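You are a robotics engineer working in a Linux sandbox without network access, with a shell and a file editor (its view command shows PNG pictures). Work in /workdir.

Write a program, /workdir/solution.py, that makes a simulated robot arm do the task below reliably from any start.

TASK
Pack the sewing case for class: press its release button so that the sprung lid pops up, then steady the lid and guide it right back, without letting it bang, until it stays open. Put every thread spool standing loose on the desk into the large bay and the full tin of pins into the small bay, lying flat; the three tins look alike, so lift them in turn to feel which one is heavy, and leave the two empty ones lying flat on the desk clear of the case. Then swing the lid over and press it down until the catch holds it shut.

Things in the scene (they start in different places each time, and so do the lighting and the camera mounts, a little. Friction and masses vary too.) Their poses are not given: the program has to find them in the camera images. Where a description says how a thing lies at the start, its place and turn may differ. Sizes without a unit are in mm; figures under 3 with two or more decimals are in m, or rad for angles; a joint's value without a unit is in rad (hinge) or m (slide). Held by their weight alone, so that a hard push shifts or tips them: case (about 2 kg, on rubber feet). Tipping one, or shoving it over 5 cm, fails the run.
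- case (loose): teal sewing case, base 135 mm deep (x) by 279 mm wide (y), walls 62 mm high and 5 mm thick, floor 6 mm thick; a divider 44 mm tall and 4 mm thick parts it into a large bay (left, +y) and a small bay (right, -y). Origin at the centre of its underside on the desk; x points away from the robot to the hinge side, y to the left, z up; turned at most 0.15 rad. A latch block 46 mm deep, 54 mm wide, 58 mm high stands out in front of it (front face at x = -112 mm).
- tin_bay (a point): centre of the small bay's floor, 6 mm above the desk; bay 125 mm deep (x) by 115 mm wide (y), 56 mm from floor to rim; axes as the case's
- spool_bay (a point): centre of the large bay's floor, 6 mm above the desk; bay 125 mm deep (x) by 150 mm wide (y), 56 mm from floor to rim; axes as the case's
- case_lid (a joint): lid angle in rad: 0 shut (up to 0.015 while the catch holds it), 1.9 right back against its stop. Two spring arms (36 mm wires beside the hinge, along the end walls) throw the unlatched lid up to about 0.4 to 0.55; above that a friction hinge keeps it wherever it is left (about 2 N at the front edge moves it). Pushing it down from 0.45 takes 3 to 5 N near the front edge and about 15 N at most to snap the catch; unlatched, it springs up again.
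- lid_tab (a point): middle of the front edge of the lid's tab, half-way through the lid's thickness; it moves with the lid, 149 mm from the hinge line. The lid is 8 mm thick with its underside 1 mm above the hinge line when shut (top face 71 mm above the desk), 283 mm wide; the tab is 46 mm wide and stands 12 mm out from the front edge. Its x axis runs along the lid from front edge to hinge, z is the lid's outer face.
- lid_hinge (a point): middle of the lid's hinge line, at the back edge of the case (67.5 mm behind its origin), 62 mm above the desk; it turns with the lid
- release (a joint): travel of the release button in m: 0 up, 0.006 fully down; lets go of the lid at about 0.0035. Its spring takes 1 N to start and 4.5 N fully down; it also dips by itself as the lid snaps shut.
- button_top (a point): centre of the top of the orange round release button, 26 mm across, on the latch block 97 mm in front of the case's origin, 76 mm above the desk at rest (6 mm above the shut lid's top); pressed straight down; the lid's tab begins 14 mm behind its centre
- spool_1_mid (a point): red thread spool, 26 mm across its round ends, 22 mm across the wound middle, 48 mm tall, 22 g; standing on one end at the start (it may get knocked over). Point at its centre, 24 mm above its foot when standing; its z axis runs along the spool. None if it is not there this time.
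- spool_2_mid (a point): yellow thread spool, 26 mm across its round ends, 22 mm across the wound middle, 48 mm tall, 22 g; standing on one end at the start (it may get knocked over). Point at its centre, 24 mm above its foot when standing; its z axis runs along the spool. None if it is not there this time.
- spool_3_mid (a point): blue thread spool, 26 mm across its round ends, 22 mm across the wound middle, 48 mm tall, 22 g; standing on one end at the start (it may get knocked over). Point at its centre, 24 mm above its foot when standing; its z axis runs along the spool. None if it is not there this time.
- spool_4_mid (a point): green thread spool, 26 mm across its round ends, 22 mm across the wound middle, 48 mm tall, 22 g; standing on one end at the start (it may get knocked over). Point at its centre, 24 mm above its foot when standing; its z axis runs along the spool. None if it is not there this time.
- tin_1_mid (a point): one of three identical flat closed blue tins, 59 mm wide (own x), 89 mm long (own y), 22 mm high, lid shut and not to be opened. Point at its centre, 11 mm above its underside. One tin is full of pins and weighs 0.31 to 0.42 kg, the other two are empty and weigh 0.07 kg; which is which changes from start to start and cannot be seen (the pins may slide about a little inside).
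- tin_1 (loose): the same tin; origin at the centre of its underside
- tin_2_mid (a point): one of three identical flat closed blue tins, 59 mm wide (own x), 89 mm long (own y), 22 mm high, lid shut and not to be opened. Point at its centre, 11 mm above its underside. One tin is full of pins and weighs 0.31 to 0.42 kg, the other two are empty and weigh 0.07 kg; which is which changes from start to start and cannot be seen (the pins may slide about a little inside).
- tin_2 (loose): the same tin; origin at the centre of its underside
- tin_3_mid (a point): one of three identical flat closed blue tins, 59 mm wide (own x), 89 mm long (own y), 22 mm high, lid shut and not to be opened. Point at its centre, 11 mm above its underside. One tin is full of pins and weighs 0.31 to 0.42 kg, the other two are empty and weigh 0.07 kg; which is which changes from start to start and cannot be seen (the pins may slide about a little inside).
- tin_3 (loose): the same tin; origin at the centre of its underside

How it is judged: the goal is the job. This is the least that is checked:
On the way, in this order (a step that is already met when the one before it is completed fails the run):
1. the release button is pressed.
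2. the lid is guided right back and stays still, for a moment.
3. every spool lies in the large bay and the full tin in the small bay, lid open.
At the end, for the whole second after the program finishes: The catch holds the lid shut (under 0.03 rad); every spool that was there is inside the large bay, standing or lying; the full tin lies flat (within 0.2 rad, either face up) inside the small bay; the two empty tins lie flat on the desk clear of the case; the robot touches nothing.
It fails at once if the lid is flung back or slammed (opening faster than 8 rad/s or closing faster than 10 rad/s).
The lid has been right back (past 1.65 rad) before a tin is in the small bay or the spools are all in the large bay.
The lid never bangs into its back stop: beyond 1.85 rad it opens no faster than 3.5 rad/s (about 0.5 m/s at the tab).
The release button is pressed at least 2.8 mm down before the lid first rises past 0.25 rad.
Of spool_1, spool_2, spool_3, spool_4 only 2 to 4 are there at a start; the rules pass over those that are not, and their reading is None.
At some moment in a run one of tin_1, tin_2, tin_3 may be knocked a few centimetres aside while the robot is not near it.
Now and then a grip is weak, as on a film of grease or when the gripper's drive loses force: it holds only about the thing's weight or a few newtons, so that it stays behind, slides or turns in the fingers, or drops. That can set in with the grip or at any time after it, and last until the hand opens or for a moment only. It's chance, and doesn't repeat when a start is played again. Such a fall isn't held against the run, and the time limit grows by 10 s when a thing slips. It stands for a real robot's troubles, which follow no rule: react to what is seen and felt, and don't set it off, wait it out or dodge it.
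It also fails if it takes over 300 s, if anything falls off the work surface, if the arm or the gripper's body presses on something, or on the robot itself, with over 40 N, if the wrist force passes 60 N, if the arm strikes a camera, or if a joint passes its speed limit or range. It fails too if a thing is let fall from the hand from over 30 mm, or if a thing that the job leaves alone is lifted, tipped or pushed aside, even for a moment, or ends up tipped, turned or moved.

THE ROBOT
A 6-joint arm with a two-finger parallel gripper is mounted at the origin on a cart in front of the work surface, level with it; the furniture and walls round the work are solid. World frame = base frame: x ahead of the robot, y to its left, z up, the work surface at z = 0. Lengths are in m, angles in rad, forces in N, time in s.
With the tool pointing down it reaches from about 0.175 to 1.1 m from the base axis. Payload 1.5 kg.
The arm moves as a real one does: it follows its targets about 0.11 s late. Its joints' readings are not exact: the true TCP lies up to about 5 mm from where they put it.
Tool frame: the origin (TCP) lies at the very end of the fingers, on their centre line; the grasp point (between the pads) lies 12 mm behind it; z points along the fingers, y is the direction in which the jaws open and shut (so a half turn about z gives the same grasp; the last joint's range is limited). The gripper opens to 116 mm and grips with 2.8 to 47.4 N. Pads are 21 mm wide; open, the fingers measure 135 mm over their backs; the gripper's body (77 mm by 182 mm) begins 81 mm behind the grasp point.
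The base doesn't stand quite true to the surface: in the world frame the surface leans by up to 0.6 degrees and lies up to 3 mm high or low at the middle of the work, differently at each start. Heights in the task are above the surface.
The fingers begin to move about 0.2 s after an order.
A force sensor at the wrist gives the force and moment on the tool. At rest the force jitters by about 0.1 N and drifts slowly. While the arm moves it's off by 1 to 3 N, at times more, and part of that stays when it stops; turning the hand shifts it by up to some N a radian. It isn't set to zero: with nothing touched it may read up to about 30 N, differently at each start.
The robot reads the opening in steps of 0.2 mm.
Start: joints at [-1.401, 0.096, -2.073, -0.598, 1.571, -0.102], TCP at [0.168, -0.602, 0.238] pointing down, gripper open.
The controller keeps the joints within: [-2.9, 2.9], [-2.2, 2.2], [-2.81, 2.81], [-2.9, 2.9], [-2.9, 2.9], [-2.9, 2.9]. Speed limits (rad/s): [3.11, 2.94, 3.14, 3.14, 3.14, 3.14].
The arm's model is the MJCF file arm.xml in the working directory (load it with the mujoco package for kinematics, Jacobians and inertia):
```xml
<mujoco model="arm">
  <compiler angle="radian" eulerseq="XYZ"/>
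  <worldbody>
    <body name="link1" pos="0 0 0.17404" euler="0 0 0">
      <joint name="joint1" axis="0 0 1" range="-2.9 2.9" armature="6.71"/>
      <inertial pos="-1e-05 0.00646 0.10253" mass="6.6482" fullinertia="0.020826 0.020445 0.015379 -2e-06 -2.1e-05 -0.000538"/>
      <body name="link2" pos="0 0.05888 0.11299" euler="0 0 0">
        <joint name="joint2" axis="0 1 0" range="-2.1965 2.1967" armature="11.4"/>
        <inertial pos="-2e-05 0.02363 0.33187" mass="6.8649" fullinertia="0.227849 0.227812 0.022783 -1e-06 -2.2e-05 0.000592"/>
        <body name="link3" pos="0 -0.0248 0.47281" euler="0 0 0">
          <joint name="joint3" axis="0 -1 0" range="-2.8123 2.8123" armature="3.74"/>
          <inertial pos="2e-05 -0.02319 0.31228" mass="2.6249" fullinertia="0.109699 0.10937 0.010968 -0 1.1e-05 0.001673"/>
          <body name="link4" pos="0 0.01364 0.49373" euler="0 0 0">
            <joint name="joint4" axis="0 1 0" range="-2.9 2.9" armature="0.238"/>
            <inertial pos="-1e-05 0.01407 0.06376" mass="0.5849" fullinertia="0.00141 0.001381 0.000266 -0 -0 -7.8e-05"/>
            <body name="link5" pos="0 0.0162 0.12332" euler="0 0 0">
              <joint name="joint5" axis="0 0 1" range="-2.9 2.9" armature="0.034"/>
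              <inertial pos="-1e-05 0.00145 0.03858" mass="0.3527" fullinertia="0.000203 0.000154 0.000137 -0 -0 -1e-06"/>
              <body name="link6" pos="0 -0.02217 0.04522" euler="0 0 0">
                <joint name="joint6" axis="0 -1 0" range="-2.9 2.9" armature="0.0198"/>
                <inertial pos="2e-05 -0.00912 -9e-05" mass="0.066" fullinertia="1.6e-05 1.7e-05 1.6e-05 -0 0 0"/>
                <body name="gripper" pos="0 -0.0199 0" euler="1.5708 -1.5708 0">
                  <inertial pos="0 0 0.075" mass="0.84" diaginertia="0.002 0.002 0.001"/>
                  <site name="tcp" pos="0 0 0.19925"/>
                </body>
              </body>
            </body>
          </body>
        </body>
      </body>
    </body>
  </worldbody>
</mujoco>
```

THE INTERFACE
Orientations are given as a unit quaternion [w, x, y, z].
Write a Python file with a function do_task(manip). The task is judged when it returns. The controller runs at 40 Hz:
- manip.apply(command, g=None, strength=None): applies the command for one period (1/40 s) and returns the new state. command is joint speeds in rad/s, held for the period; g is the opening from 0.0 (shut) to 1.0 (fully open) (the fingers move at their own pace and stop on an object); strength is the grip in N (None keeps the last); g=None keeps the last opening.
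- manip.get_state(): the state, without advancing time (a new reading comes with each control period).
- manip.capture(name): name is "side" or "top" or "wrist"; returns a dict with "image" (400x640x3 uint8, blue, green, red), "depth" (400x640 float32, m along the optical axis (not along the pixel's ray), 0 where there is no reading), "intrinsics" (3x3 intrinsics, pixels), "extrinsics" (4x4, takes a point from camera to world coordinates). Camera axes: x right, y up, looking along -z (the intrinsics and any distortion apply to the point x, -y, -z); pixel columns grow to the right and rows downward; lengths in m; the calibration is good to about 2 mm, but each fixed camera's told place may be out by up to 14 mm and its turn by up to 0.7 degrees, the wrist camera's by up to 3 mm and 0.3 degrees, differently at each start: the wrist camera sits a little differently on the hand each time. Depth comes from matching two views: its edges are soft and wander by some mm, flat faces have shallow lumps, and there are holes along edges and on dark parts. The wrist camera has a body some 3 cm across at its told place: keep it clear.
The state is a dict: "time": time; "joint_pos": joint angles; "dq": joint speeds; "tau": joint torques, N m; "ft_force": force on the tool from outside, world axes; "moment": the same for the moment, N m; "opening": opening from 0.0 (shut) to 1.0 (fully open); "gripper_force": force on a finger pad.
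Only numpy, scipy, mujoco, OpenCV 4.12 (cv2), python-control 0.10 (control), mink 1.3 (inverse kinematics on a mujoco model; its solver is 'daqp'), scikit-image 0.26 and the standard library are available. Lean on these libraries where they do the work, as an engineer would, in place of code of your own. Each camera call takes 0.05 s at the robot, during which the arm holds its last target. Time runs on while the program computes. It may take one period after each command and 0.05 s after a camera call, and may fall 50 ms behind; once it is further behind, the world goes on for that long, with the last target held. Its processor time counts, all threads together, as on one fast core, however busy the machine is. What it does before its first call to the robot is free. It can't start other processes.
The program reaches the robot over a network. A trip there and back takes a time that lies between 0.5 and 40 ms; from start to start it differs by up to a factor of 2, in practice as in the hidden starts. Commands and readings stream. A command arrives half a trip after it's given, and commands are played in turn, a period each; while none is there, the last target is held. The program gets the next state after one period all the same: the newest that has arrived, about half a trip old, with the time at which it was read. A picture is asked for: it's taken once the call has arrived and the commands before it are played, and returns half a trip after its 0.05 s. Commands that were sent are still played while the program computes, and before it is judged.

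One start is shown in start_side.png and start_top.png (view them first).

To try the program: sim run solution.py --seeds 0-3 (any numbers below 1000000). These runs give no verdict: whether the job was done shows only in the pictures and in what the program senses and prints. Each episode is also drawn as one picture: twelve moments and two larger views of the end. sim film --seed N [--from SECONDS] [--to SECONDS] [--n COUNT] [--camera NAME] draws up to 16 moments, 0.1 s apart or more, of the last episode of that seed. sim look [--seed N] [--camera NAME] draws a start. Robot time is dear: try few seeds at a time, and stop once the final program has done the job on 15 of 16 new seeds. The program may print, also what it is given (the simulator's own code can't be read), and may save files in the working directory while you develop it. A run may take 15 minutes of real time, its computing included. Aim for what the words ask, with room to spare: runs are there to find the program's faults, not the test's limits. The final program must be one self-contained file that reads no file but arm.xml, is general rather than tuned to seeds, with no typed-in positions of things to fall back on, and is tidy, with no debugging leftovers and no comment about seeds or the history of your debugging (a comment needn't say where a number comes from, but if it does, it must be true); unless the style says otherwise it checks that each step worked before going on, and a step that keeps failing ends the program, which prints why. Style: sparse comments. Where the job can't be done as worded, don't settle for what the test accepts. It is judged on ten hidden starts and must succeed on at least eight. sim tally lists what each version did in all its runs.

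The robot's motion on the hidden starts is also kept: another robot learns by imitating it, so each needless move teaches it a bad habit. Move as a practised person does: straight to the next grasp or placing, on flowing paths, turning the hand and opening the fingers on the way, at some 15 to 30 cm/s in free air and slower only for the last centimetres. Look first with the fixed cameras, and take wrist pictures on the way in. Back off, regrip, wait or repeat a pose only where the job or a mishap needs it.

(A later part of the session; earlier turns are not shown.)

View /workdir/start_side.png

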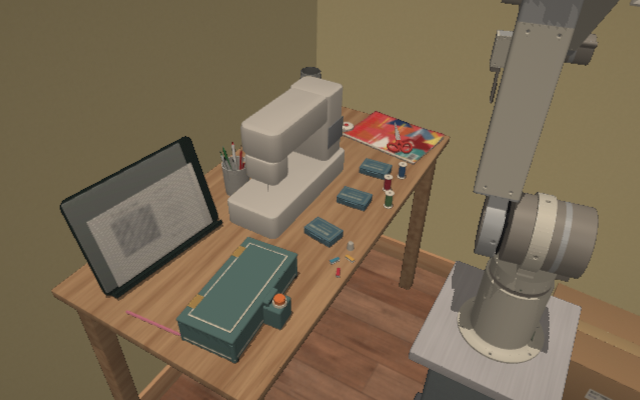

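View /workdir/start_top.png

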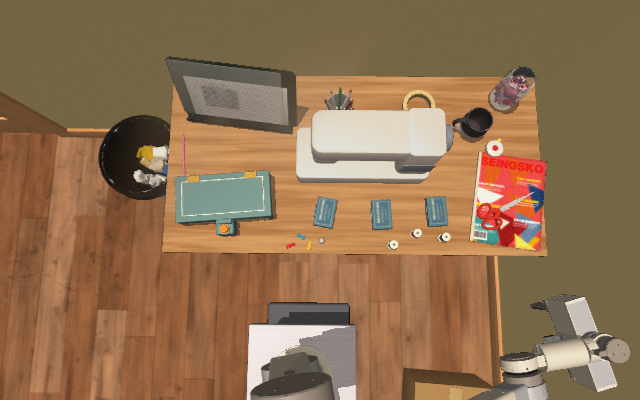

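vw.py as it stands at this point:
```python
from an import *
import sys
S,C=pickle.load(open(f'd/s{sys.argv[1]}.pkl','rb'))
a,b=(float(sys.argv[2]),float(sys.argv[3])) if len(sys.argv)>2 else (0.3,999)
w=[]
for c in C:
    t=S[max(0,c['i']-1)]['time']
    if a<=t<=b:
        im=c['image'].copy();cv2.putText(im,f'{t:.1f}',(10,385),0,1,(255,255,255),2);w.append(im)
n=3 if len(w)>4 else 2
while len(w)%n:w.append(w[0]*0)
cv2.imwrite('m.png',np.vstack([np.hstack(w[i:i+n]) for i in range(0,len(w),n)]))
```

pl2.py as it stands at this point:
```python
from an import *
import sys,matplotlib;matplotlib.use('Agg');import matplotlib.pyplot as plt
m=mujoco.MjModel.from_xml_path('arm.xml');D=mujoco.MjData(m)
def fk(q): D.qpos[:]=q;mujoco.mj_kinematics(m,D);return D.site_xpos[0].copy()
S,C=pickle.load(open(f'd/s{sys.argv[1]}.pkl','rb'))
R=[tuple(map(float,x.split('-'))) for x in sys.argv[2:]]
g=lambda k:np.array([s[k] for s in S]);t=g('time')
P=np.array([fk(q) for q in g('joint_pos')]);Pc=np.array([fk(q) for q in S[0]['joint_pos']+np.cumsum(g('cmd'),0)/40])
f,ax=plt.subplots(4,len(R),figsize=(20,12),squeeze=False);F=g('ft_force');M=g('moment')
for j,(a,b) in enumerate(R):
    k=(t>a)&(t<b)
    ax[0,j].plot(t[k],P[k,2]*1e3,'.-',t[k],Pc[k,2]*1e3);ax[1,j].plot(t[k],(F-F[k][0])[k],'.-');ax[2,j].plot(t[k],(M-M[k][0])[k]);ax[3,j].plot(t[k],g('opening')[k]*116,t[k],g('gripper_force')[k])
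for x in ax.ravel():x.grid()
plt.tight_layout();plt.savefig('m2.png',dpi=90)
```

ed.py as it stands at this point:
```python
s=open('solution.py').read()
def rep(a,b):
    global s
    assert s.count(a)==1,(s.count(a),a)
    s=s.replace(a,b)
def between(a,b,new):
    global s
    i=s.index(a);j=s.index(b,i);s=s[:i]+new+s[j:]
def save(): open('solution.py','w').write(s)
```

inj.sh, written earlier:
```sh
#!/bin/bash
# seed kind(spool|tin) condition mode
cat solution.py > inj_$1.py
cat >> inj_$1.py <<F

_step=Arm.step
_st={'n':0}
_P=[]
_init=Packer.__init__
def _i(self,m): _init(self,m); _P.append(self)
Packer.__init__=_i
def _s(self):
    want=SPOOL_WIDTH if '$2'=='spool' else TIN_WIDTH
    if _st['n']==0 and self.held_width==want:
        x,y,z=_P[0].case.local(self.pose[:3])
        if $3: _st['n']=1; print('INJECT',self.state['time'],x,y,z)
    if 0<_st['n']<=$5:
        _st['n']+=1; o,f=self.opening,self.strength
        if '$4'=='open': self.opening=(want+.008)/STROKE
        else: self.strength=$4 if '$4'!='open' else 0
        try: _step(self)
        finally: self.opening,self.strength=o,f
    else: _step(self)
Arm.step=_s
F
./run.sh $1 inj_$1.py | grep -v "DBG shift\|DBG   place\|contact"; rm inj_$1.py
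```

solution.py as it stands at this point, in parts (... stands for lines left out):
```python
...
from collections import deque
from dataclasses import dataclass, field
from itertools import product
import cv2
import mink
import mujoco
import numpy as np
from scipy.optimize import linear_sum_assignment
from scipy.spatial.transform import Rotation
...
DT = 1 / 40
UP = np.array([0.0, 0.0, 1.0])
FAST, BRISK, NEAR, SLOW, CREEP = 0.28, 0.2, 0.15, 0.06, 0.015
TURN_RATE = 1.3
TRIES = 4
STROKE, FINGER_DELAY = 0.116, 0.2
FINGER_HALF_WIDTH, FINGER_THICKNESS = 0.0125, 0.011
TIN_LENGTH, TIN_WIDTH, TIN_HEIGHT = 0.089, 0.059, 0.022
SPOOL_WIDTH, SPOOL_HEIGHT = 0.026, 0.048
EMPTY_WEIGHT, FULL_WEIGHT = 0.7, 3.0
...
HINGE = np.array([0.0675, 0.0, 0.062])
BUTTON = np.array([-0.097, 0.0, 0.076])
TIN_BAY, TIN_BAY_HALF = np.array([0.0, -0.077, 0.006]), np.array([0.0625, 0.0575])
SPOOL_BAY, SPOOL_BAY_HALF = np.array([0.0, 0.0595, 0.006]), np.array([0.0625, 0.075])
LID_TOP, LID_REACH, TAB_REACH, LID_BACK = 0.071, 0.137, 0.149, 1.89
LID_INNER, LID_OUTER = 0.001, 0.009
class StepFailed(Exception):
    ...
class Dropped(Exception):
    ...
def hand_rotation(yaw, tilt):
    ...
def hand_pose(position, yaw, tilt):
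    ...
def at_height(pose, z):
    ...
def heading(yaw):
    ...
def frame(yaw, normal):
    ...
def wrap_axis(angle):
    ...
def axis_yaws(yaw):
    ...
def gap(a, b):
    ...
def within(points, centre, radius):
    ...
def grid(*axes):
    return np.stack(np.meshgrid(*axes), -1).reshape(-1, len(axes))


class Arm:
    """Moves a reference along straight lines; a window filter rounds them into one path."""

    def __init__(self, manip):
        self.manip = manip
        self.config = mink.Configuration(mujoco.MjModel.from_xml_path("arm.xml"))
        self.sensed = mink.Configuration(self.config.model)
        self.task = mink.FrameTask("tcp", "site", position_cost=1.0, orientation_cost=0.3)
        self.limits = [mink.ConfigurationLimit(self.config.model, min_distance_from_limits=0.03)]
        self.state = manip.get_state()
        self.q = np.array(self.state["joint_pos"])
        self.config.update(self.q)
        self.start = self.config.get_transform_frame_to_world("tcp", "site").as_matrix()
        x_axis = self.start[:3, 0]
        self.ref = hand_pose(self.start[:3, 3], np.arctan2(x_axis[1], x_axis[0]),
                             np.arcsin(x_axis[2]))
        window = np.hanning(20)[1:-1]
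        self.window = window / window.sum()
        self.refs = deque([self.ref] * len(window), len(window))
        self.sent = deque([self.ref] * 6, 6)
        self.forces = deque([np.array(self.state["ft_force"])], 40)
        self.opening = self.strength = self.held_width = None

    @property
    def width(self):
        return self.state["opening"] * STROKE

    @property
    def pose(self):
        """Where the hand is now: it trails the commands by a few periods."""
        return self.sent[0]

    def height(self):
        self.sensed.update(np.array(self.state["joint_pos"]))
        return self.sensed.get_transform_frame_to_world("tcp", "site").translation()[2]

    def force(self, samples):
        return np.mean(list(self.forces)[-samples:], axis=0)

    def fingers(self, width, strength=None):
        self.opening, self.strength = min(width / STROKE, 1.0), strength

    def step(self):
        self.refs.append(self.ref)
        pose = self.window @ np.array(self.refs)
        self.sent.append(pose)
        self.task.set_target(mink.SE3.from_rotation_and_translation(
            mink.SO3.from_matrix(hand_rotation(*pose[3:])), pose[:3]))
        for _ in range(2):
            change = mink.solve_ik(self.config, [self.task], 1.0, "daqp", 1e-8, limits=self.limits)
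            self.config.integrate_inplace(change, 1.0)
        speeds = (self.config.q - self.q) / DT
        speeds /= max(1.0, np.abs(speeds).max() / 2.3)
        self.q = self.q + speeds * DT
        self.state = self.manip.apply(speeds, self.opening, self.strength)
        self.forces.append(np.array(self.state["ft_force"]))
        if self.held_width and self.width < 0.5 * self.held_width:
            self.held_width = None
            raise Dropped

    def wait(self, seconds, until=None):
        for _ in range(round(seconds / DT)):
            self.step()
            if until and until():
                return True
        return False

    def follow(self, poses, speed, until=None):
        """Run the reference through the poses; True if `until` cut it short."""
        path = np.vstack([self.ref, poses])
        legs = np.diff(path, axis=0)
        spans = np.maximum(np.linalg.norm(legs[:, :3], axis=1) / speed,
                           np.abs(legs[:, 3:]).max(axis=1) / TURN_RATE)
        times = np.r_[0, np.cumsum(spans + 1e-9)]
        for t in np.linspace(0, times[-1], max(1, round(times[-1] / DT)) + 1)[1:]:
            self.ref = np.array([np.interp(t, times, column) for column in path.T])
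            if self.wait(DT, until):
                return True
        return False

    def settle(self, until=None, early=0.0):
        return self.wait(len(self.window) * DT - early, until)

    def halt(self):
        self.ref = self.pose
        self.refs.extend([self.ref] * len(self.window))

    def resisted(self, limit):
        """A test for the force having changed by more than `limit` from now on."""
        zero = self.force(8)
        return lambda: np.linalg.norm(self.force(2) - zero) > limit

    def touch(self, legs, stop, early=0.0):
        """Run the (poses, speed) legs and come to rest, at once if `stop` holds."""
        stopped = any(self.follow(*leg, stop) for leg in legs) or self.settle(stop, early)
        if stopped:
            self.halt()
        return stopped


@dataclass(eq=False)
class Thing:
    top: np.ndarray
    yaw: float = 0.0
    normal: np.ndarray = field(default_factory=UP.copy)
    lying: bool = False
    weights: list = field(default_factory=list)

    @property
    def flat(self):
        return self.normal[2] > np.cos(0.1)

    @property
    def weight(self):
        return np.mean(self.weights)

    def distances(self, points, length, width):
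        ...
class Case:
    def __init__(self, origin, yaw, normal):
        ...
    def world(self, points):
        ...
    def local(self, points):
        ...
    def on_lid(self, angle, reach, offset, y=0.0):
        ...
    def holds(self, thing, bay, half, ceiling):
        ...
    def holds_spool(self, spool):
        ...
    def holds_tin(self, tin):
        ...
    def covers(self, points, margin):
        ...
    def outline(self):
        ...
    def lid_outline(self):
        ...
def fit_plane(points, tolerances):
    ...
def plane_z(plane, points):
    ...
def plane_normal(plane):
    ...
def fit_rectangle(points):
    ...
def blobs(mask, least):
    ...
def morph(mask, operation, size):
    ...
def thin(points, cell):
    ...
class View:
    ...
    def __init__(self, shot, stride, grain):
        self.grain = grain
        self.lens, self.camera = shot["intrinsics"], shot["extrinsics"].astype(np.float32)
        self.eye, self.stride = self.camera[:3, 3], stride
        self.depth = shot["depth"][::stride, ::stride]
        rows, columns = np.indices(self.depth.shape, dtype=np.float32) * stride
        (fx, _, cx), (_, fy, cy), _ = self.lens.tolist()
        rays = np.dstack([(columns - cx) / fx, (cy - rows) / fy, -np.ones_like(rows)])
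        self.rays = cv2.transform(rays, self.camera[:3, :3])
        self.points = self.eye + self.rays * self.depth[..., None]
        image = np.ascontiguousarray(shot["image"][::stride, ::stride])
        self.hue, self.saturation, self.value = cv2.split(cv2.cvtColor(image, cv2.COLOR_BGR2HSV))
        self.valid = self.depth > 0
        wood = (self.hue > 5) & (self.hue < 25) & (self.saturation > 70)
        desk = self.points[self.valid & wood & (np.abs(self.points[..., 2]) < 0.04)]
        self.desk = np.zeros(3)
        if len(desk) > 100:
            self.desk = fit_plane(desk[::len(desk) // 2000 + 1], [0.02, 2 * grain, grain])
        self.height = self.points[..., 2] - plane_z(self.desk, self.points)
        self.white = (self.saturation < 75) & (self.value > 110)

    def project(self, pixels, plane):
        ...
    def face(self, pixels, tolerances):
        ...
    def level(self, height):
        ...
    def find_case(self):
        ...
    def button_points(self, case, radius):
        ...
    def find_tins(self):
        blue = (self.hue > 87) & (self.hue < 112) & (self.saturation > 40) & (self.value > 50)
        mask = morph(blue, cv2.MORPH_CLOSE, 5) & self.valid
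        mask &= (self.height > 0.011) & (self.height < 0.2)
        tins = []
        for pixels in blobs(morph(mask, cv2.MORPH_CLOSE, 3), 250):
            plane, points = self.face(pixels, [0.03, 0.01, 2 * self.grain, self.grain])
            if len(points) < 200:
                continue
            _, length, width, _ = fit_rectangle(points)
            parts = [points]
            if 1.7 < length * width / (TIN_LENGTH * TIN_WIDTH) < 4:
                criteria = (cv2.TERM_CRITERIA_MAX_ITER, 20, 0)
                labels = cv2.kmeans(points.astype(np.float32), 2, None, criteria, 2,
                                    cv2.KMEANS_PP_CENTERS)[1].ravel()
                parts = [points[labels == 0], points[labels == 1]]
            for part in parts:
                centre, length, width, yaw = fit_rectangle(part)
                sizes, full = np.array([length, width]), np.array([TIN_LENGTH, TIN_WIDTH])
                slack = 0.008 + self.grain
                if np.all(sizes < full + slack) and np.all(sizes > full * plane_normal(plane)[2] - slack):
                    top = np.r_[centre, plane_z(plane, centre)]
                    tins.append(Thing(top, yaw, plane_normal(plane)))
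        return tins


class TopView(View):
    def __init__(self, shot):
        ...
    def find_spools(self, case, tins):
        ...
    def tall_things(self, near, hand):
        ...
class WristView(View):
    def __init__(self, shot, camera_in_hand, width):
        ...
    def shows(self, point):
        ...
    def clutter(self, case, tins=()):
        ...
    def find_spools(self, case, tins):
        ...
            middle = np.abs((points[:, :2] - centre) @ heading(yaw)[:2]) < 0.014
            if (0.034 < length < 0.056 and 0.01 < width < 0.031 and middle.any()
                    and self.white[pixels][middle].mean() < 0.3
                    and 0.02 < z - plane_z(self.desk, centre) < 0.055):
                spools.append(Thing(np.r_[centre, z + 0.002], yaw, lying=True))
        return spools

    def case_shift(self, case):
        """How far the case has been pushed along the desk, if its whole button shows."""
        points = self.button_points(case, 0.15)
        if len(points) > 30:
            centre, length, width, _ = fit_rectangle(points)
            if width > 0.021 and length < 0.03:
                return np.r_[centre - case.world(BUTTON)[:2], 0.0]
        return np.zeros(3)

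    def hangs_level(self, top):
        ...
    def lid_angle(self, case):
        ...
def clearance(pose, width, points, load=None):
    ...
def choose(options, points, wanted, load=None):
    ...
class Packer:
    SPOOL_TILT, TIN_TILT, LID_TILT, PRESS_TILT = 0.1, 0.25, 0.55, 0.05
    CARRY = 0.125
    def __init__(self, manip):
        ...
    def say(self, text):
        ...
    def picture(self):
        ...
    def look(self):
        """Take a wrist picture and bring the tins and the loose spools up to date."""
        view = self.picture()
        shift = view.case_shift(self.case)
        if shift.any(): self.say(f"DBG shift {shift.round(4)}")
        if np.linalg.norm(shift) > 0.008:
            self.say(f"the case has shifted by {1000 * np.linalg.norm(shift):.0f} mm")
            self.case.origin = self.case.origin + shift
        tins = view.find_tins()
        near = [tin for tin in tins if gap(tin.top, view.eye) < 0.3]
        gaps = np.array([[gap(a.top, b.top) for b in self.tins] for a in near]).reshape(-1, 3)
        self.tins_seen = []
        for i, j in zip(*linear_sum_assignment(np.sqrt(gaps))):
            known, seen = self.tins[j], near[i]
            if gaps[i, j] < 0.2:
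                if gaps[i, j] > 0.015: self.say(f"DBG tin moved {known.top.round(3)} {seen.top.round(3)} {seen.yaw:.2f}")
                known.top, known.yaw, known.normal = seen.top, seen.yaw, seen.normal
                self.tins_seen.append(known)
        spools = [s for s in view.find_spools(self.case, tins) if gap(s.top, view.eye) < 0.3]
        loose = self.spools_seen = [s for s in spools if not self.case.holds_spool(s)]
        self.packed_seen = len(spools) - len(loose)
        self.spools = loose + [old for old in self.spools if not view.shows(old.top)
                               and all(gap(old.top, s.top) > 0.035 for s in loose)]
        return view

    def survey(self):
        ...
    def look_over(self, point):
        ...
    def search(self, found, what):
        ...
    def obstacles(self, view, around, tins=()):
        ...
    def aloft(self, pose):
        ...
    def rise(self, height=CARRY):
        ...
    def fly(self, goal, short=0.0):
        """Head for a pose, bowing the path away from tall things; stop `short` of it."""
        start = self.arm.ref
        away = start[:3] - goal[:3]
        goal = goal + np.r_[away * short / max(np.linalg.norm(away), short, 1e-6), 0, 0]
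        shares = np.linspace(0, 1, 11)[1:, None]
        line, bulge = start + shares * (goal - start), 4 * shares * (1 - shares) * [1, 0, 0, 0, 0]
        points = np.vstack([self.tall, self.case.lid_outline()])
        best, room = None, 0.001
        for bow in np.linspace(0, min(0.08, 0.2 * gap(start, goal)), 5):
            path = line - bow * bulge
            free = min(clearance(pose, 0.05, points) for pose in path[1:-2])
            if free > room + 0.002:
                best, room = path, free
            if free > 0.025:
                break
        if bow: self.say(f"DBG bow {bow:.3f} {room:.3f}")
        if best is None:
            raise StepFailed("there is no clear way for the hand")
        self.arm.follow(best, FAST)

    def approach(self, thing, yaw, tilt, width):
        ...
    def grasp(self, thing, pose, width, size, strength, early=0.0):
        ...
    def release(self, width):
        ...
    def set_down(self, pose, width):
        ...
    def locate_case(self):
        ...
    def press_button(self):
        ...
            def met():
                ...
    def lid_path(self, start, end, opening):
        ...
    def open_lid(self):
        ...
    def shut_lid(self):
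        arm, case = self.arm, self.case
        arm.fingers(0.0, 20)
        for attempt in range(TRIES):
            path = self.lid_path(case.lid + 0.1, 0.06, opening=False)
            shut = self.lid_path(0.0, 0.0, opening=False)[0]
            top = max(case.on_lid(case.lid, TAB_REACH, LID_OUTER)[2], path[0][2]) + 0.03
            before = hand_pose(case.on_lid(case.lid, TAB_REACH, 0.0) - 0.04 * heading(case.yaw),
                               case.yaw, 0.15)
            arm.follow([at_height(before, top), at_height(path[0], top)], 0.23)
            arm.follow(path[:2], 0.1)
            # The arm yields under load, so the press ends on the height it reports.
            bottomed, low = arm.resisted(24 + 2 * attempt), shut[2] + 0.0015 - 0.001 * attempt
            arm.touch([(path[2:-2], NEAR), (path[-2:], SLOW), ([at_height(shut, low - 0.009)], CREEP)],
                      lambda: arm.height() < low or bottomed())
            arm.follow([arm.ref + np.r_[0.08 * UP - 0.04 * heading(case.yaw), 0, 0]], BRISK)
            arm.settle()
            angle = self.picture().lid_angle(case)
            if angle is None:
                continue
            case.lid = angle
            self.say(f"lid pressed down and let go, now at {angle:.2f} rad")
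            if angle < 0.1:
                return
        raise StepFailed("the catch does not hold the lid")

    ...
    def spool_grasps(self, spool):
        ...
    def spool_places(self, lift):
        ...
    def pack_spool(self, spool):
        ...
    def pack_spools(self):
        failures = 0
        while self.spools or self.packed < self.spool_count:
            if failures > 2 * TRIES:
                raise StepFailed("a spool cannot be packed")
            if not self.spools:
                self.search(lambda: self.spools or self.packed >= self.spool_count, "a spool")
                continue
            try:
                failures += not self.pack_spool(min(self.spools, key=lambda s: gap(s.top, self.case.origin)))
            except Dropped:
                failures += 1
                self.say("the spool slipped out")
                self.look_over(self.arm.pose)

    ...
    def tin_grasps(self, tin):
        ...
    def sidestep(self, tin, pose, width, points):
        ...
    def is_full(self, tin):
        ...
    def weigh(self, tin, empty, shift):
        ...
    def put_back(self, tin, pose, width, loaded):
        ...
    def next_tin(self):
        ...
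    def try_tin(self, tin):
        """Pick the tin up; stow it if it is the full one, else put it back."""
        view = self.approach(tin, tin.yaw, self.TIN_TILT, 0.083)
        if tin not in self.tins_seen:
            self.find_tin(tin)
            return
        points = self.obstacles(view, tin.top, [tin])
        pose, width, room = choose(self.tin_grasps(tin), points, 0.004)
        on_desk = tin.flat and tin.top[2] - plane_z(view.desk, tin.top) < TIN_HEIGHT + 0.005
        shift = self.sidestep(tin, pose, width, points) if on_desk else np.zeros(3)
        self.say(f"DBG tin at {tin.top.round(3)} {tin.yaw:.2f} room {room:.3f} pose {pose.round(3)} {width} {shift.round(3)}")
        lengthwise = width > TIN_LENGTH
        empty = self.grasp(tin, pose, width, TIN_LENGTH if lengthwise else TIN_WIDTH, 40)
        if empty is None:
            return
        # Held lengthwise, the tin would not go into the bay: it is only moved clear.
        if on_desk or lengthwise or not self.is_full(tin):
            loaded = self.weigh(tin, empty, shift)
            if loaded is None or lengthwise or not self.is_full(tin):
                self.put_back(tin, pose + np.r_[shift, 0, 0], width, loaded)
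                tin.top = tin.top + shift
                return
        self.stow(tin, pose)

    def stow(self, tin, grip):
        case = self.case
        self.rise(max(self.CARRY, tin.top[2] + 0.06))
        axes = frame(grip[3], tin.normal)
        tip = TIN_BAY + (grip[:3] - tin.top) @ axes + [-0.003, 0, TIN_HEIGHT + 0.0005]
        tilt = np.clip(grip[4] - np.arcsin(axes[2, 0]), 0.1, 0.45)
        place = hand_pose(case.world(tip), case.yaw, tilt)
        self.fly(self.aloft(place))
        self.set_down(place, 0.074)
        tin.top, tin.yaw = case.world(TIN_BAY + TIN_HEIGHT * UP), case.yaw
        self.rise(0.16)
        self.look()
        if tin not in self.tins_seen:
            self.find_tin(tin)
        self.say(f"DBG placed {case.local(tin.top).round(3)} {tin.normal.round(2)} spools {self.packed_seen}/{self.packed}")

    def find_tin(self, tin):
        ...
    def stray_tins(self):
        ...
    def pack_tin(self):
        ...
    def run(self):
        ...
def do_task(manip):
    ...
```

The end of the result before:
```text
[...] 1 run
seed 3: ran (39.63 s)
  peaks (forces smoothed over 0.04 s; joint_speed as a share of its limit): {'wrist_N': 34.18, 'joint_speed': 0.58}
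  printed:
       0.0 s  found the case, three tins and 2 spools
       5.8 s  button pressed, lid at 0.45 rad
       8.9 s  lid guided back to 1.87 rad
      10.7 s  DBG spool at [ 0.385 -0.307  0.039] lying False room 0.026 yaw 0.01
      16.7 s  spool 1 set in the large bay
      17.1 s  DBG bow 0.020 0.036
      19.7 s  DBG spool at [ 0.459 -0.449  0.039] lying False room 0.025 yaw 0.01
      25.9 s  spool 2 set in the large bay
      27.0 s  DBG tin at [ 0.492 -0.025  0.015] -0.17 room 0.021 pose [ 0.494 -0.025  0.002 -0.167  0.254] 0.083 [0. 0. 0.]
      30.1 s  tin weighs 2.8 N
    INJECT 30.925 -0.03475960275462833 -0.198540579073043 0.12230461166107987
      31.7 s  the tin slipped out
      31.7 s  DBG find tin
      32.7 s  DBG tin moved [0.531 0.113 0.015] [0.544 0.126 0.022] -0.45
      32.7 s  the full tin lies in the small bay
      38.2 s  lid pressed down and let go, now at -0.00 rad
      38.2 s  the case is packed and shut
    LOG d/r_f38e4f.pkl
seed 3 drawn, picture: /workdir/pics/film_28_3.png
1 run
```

```bash
cd /workdir; python vw.py 13 36 50; cp m.png m3.png; python vw.py 15 13 25; python pl2.py 15 49.3-51
```

View /workdir/m3.png

View /workdir/m.png

View /workdir/m2.png

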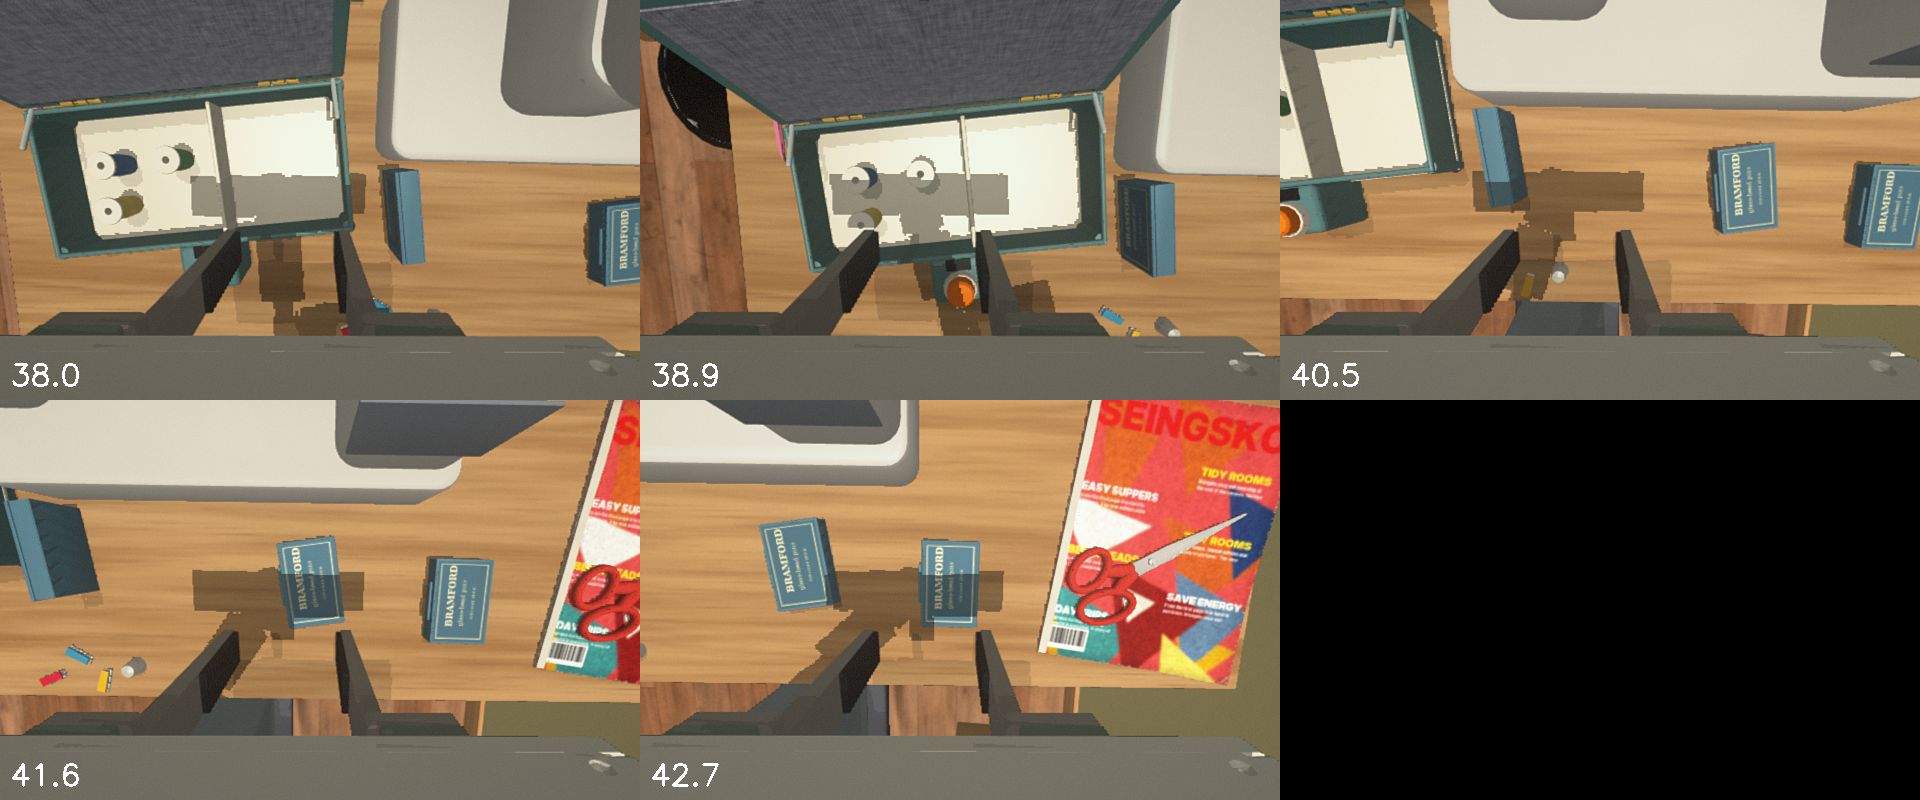

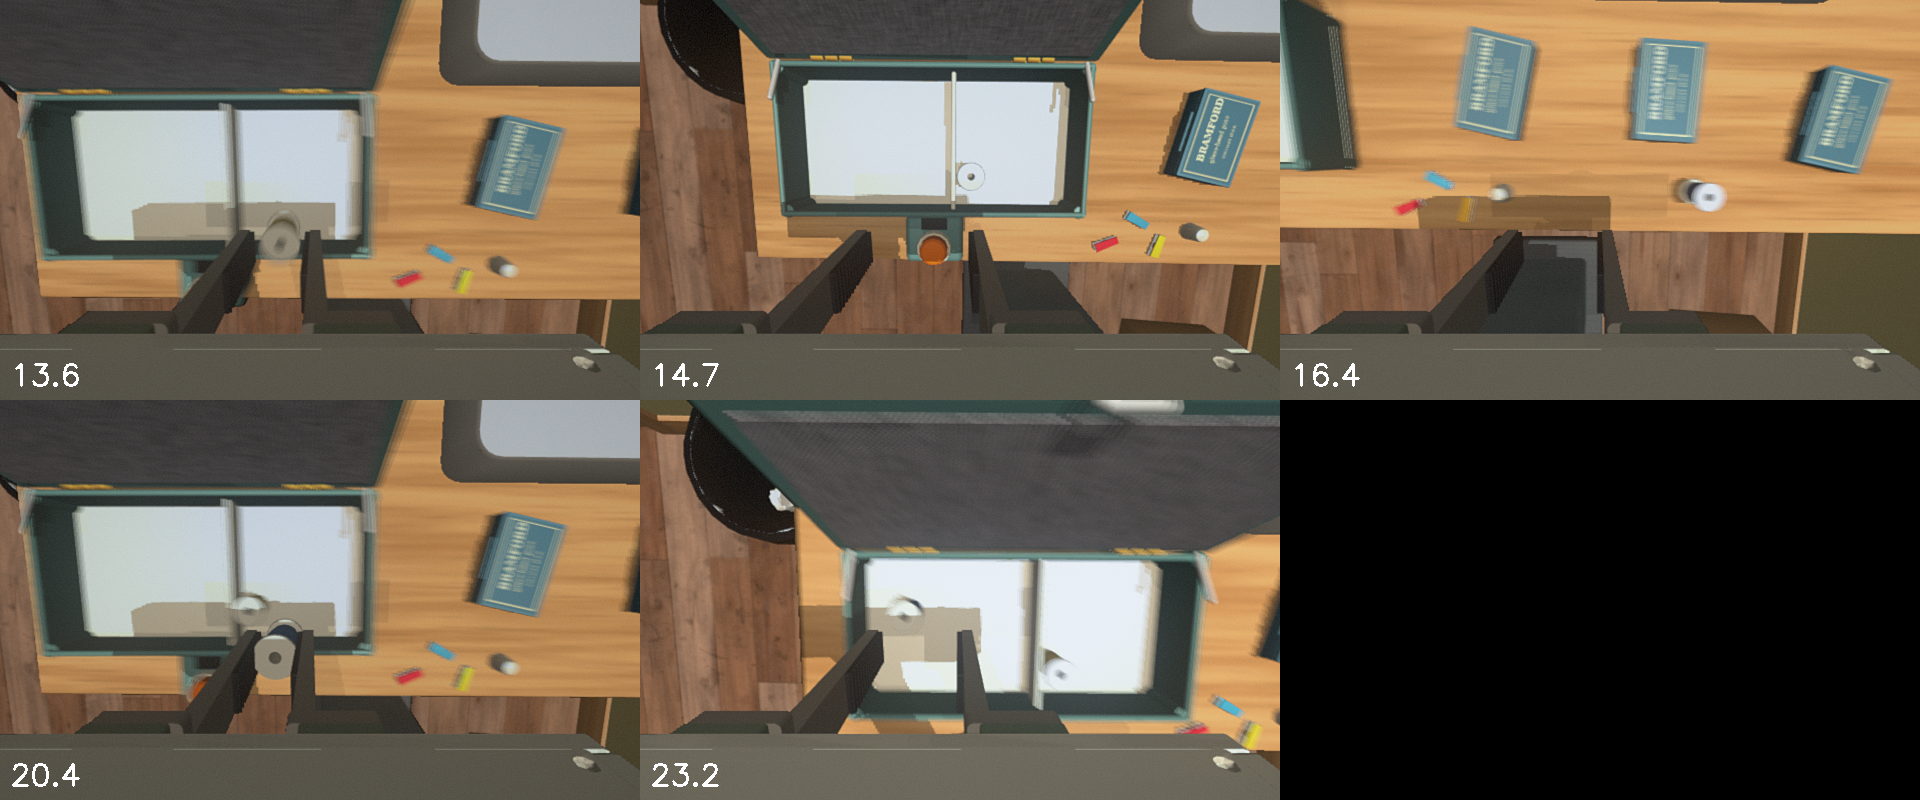

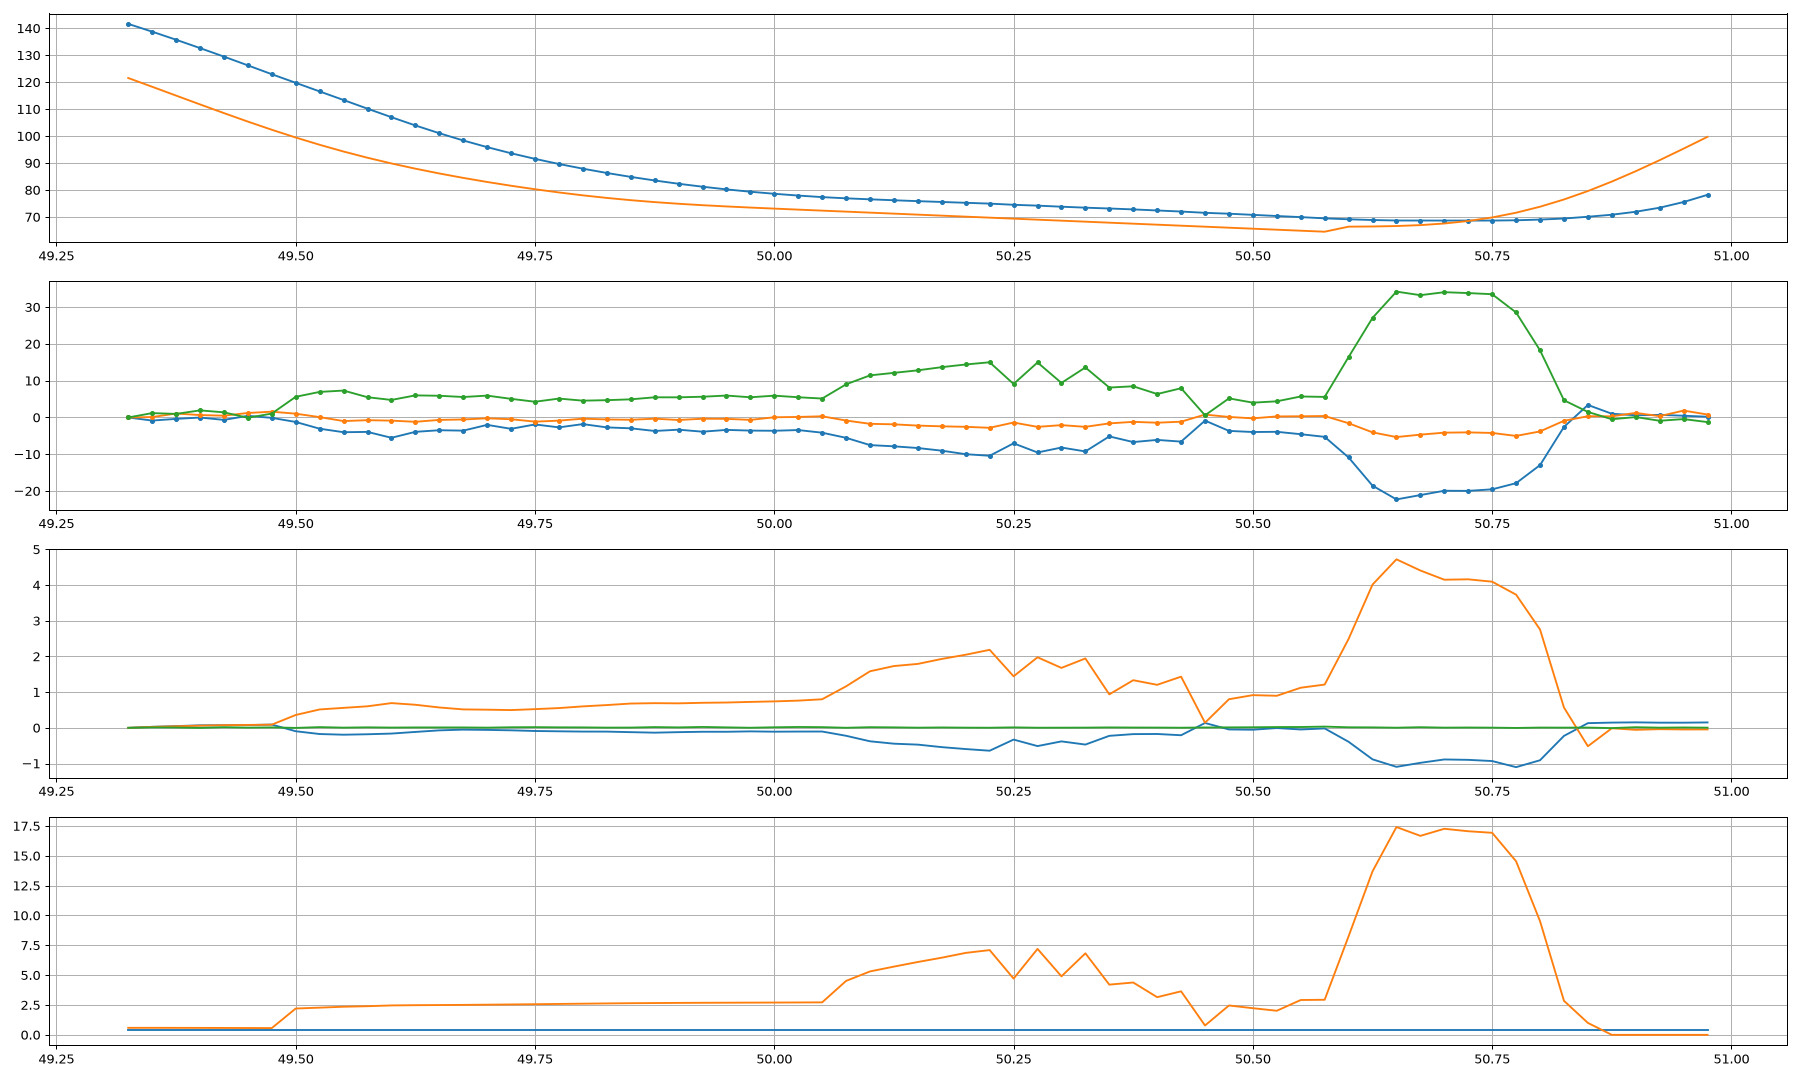

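```bash
cd /workdir; python - <<'E'
from ed import *
rep('''shut[2] + 0.0015 - 0.001 * attempt''','''shut[2] + 0.0023 - 0.001 * attempt''')
rep("low - 0.009)], CREEP)]","low - 0.009)], 0.011)]")
rep('''        self.white = (self.saturation < 75) & (self.value > 110)
''','''        self.white = (self.saturation < 75) & (self.value > 110)
        self.blue = (self.hue > 87) & (self.hue < 112) & (self.saturation > 40) & (self.value > 50)
''')
rep('''        blue = (self.hue > 87) & (self.hue < 112) & (self.saturation > 40) & (self.value > 50)
        mask = morph(blue,''','''        mask = morph(self.blue,''')
rep('''    def case_shift(''','''    def find_upright_tins(self):
        tins = []
        for pixels in blobs(self.blue & self.solid & (self.height > 0.05) & (self.height < 0.1), 100):
            points = self.points[pixels]
            z = np.percentile(points[:, 2], 80)
            centre, length, width, yaw = fit_rectangle(points[points[:, 2] > z - 0.004])
            if 0.014 < width < 0.027 and 0.05 < length < 0.095:
                tins.append(Thing(np.r_[centre, z], yaw, heading(yaw + np.pi / 2)))
        return tins

    def case_shift(''')
rep("        tins = view.find_tins()\n        near = [tin for tin in tins if gap(tin.top, view.eye) < 0.3]\n",'''        tins = view.find_tins()
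        upright = [u for u in view.find_upright_tins() if all(gap(u.top, t.top) > 0.035 for t in tins)]
        near = [tin for tin in tins + upright if gap(tin.top, view.eye) < 0.3]
''')
rep("if np.all(sizes < full + slack) and np.all(sizes > full * plane_normal(plane)[2] - slack):","level = plane_normal(plane)[2]\n                if level > 0.5 and np.all((sizes < full + slack) & (sizes > full * level - slack)):")
rep('''    @property
    def weight(''','''    @property
    def upright(self):
        return self.normal[2] < 0.1

    @property
    def weight(''')
rep('''        points = self.obstacles(view, tin.top, [tin])
''','''        if tin.upright:
            self.topple(tin, self.obstacles(view, tin.top))
            return
        points = self.obstacles(view, tin.top, [tin])
''')
rep('''    def stow(self''','''    def topple(self, tin, points):
        """Tip a tin that has landed on its edge over to the side with more room."""
        arm = self.arm
        self.say("the tin stands on its edge")
        points = points[tin.distances(points, TIN_LENGTH, TIN_HEIGHT) > 0.006]
        push = max((tin.normal, -tin.normal),
                   key=lambda side: tin.distances(points - 0.04 * side, TIN_LENGTH, 0.0).min(initial=1.0))
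        start = hand_pose(tin.top - 0.03 * push - 0.012 * UP, tin.yaw, self.SPOOL_TILT)
        arm.fingers(0.0, 20)
        arm.follow([at_height(start, tin.top[2] + 0.04)], NEAR)
        arm.wait(1.0, lambda: arm.width < 0.01)
        arm.touch([([start, start + np.r_[0.04 * push, 0, 0]], SLOW)], arm.resisted(8))
        tin.top = tin.top + 0.04 * push
        self.find_tin(tin)

    def stow(self''')
rep('''        self.arm.follow(best, FAST)
''','''        easing = (np.linalg.norm(best[:, :3] - goal[:3], axis=1) < 0.05) & (short > 0)
        self.arm.follow(best[~easing], FAST)
        self.arm.follow(best[easing], 0.18)
''')
rep('''        for t in np.linspace(0, times[-1], max(1, round(times[-1] / DT)) + 1)[1:]:''','''        for t in np.linspace(0, times[-1], int(np.ceil(times[-1] / DT)) + 1)[1:]:''')
rep('''away from tall things; stop `short` of it."""''','''away from tall things; ease off if stopping `short`."""''')
rep("key=lambda s: gap(s.top, self.case.origin)))","key=lambda s: gap(s.top, self.arm.ref)))")
save()
E
./inj.sh 13 tin "z>.11" open 8; ./inj.sh 14 spool "y>-.255" open 8;  ./inj.sh 15 spool "y>-.33 and z>.11" open 8; ./inj.sh 3 tin "z>.04" 2.8 30
```

```text
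seed 13: ran (67.0 s)
  peaks (forces smoothed over 0.04 s; joint_speed as a share of its limit): {'wrist_N': 17.13, 'joint_speed': 0.59}
  printed:
       0.0 s  found the case, three tins and 3 spools
       6.0 s  button pressed, lid at 0.46 rad
       9.0 s  lid guided back to 1.87 rad
      10.5 s  DBG not there
      10.9 s  DBG spool at [ 0.4   -0.209  0.045] lying False room 0.031 yaw 0.10
      16.9 s  spool 1 set in the large bay
      19.6 s  DBG spool at [ 0.415 -0.302  0.044] lying False room 0.030 yaw 0.10
      25.5 s  spool 2 set in the large bay
      27.4 s  DBG spool at [ 0.404 -0.132  0.045] lying False room 0.037 yaw 0.10
      32.9 s  spool 3 set in the large bay
      34.7 s  DBG tin at [ 0.495 -0.092  0.019] 0.30 room 0.036 pose [ 0.497 -0.091  0.006  0.302  0.241] 0.083 [0. 0. 0.]
      37.8 s  tin weighs 3.6 N
      38.2 s  DBG bow 0.011 0.033
    INJECT 38.525 -0.09547647598283297 -0.26600393758506197 0.11313105504323065
      39.3 s  the tin slipped out
      39.3 s  DBG find tin
      40.1 s  DBG tin moved [0.562 0.094 0.019] [0.512 0.002 0.055] 0.91
      40.9 s  the tin stands on its edge
      43.9 s  DBG find tin
      44.1 s  DBG bow 0.005 0.008
      45.3 s  DBG bow 0.003 0.003
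      46.4 s  DBG tin at [ 0.536 -0.017  0.019] 1.25 room 0.003 pose [ 0.549 -0.022  0.006 -0.32   0.243] 0.101 [-0.031 -0.016  0.   ]
      50.6 s  tin weighs 3.7 N
      51.7 s  DBG second 3.4 N
      52.1 s  DBG bow 0.001 0.006
      53.3 s  DBG tin at [ 0.505 -0.033  0.019] 1.25 room 0.011 pose [ 0.505 -0.031  0.006  1.248  0.252] 0.083 [0. 0. 0.]
      56.2 s  tin weighs 3.9 N
      56.7 s  DBG bow 0.031 0.026
      60.0 s  DBG placed [-0.001 -0.078  0.028] [0.01 0.   1.  ] spools 3/3
      60.0 s  the full tin lies in the small bay
      65.6 s  lid pressed down and let go, now at 0.00 rad
      65.6 s  the case is packed and shut
    LOG d/r_9c6ce1.pkl
seed 13 drawn, picture: /workdir/pics/film_29_13.png
1 run
seed 14: ran (45.01 s)
  peaks (forces smoothed over 0.04 s; joint_speed as a share of its limit): {'wrist_N': 17.36, 'joint_speed': 0.62}
  printed:
       0.0 s  found the case, three tins and 2 spools
       5.8 s  button pressed, lid at 0.47 rad
       8.9 s  lid guided back to 1.87 rad
      10.3 s  DBG spool at [ 0.426 -0.136  0.044] lying False room 0.013 yaw 0.09
    INJECT 13.0583 -0.07995784692065554 -0.251288372532884 0.12437135137784651
      13.7 s  the spool slipped out
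      15.3 s  DBG spool at [0.48  0.018 0.02 ] lying True room 0.009 yaw -0.97
      20.9 s  spool 1 set in the large bay
      23.9 s  DBG spool at [ 0.391 -0.368  0.045] lying False room 0.025 yaw 0.09
      30.1 s  spool 2 set in the large bay
      31.6 s  DBG tin at [ 0.496 -0.047  0.018] 0.09 room 0.039 pose [ 0.498 -0.047  0.005  0.092  0.249] 0.083 [0. 0. 0.]
      34.6 s  tin weighs 3.4 N
      38.1 s  DBG placed [-0.003 -0.078  0.028] [-0.  0.  1.] spools 2/2
      38.1 s  the full tin lies in the small bay
      43.6 s  lid pressed down and let go, now at 0.01 rad
      43.6 s  the case is packed and shut
    LOG d/r_ceb129.pkl
seed 14 drawn, picture: /workdir/pics/film_30_14.png
1 run
seed 15: ran (56.76 s)
  peaks (forces smoothed over 0.04 s; joint_speed as a share of its limit): {'wrist_N': 17.88, 'joint_speed': 0.56}
  printed:
       0.0 s  found the case, three tins and 2 spools
       6.2 s  button pressed, lid at 0.46 rad
       9.3 s  lid guided back to 1.87 rad
      10.7 s  DBG spool at [ 0.425 -0.114  0.041] lying False room 0.019 yaw -0.01
    INJECT 13.2417 -0.05961054070622246 -0.32931304459958083 0.12189501761597994
      13.9 s  the spool slipped out
      15.9 s  DBG spool at [0.472 0.045 0.018] lying True room 0.025 yaw 1.37
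      21.7 s  spool 1 set in the large bay
      24.3 s  DBG spool at [ 0.4   -0.247  0.04 ] lying False room 0.037 yaw -0.01
      30.3 s  spool 2 set in the large bay
      31.8 s  DBG tin at [ 0.498 -0.055  0.016] -0.23 room 0.040 pose [ 0.5   -0.056  0.003 -0.23   0.238] 0.083 [0. 0. 0.]
      34.9 s  tin weighs 1.0 N
      36.0 s  DBG second 0.9 N
      37.0 s  DBG tin at [ 0.493 -0.214  0.014] -0.06 room 0.048 pose [ 0.495 -0.214  0.001 -0.06   0.241] 0.083 [0. 0. 0.]
      40.0 s  tin weighs 0.7 N
      41.1 s  DBG second 0.7 N
      42.1 s  DBG tin at [ 0.469 -0.379  0.013] -0.22 room 0.074 pose [ 0.471 -0.379 -0.    -0.224  0.241] 0.083 [0. 0. 0.]
      45.1 s  tin weighs 3.6 N
      50.0 s  DBG placed [-0.001 -0.073  0.029] [ 0.01 -0.01  1.  ] spools 2/2
      50.0 s  the full tin lies in the small bay
      55.4 s  lid pressed down and let go, now at 0.00 rad
      55.4 s  the case is packed and shut
    LOG d/r_5e9ade.pkl
seed 15 drawn, picture: /workdir/pics/film_31_15.png
1 run
seed 3: ran (34.01 s)
  peaks (forces smoothed over 0.04 s; joint_speed as a share of its limit): {'wrist_N': 17.34, 'joint_speed': 0.58}
  printed:
       0.0 s  found the case, three tins and 2 spools
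       6.1 s  button pressed, lid at 0.45 rad
       9.3 s  lid guided back to 1.87 rad
      11.4 s  DBG not there
      12.1 s  DBG spool at [ 0.458 -0.45   0.039] lying False room 0.023 yaw 0.01
      18.9 s  spool 1 set in the large bay
      20.5 s  DBG tin at [ 0.492 -0.026  0.016] -0.19 room 0.023 pose [ 0.494 -0.026  0.003 -0.185  0.252] 0.083 [0. 0. 0.]
      23.5 s  tin weighs 3.5 N
    INJECT 23.8917 -0.04013709880103947 -0.21637689205008667 0.0414866917930358
      27.0 s  DBG placed [-0.003 -0.078  0.028] [-0. -0.  1.] spools 1/1
      27.0 s  the full tin lies in the small bay
      32.6 s  lid pressed down and let go, now at 0.00 rad
      32.6 s  the case is packed and shut
    LOG d/r_e4b9c2.pkl
seed 3 drawn, picture: /workdir/pics/film_32_3.png
1 run
```

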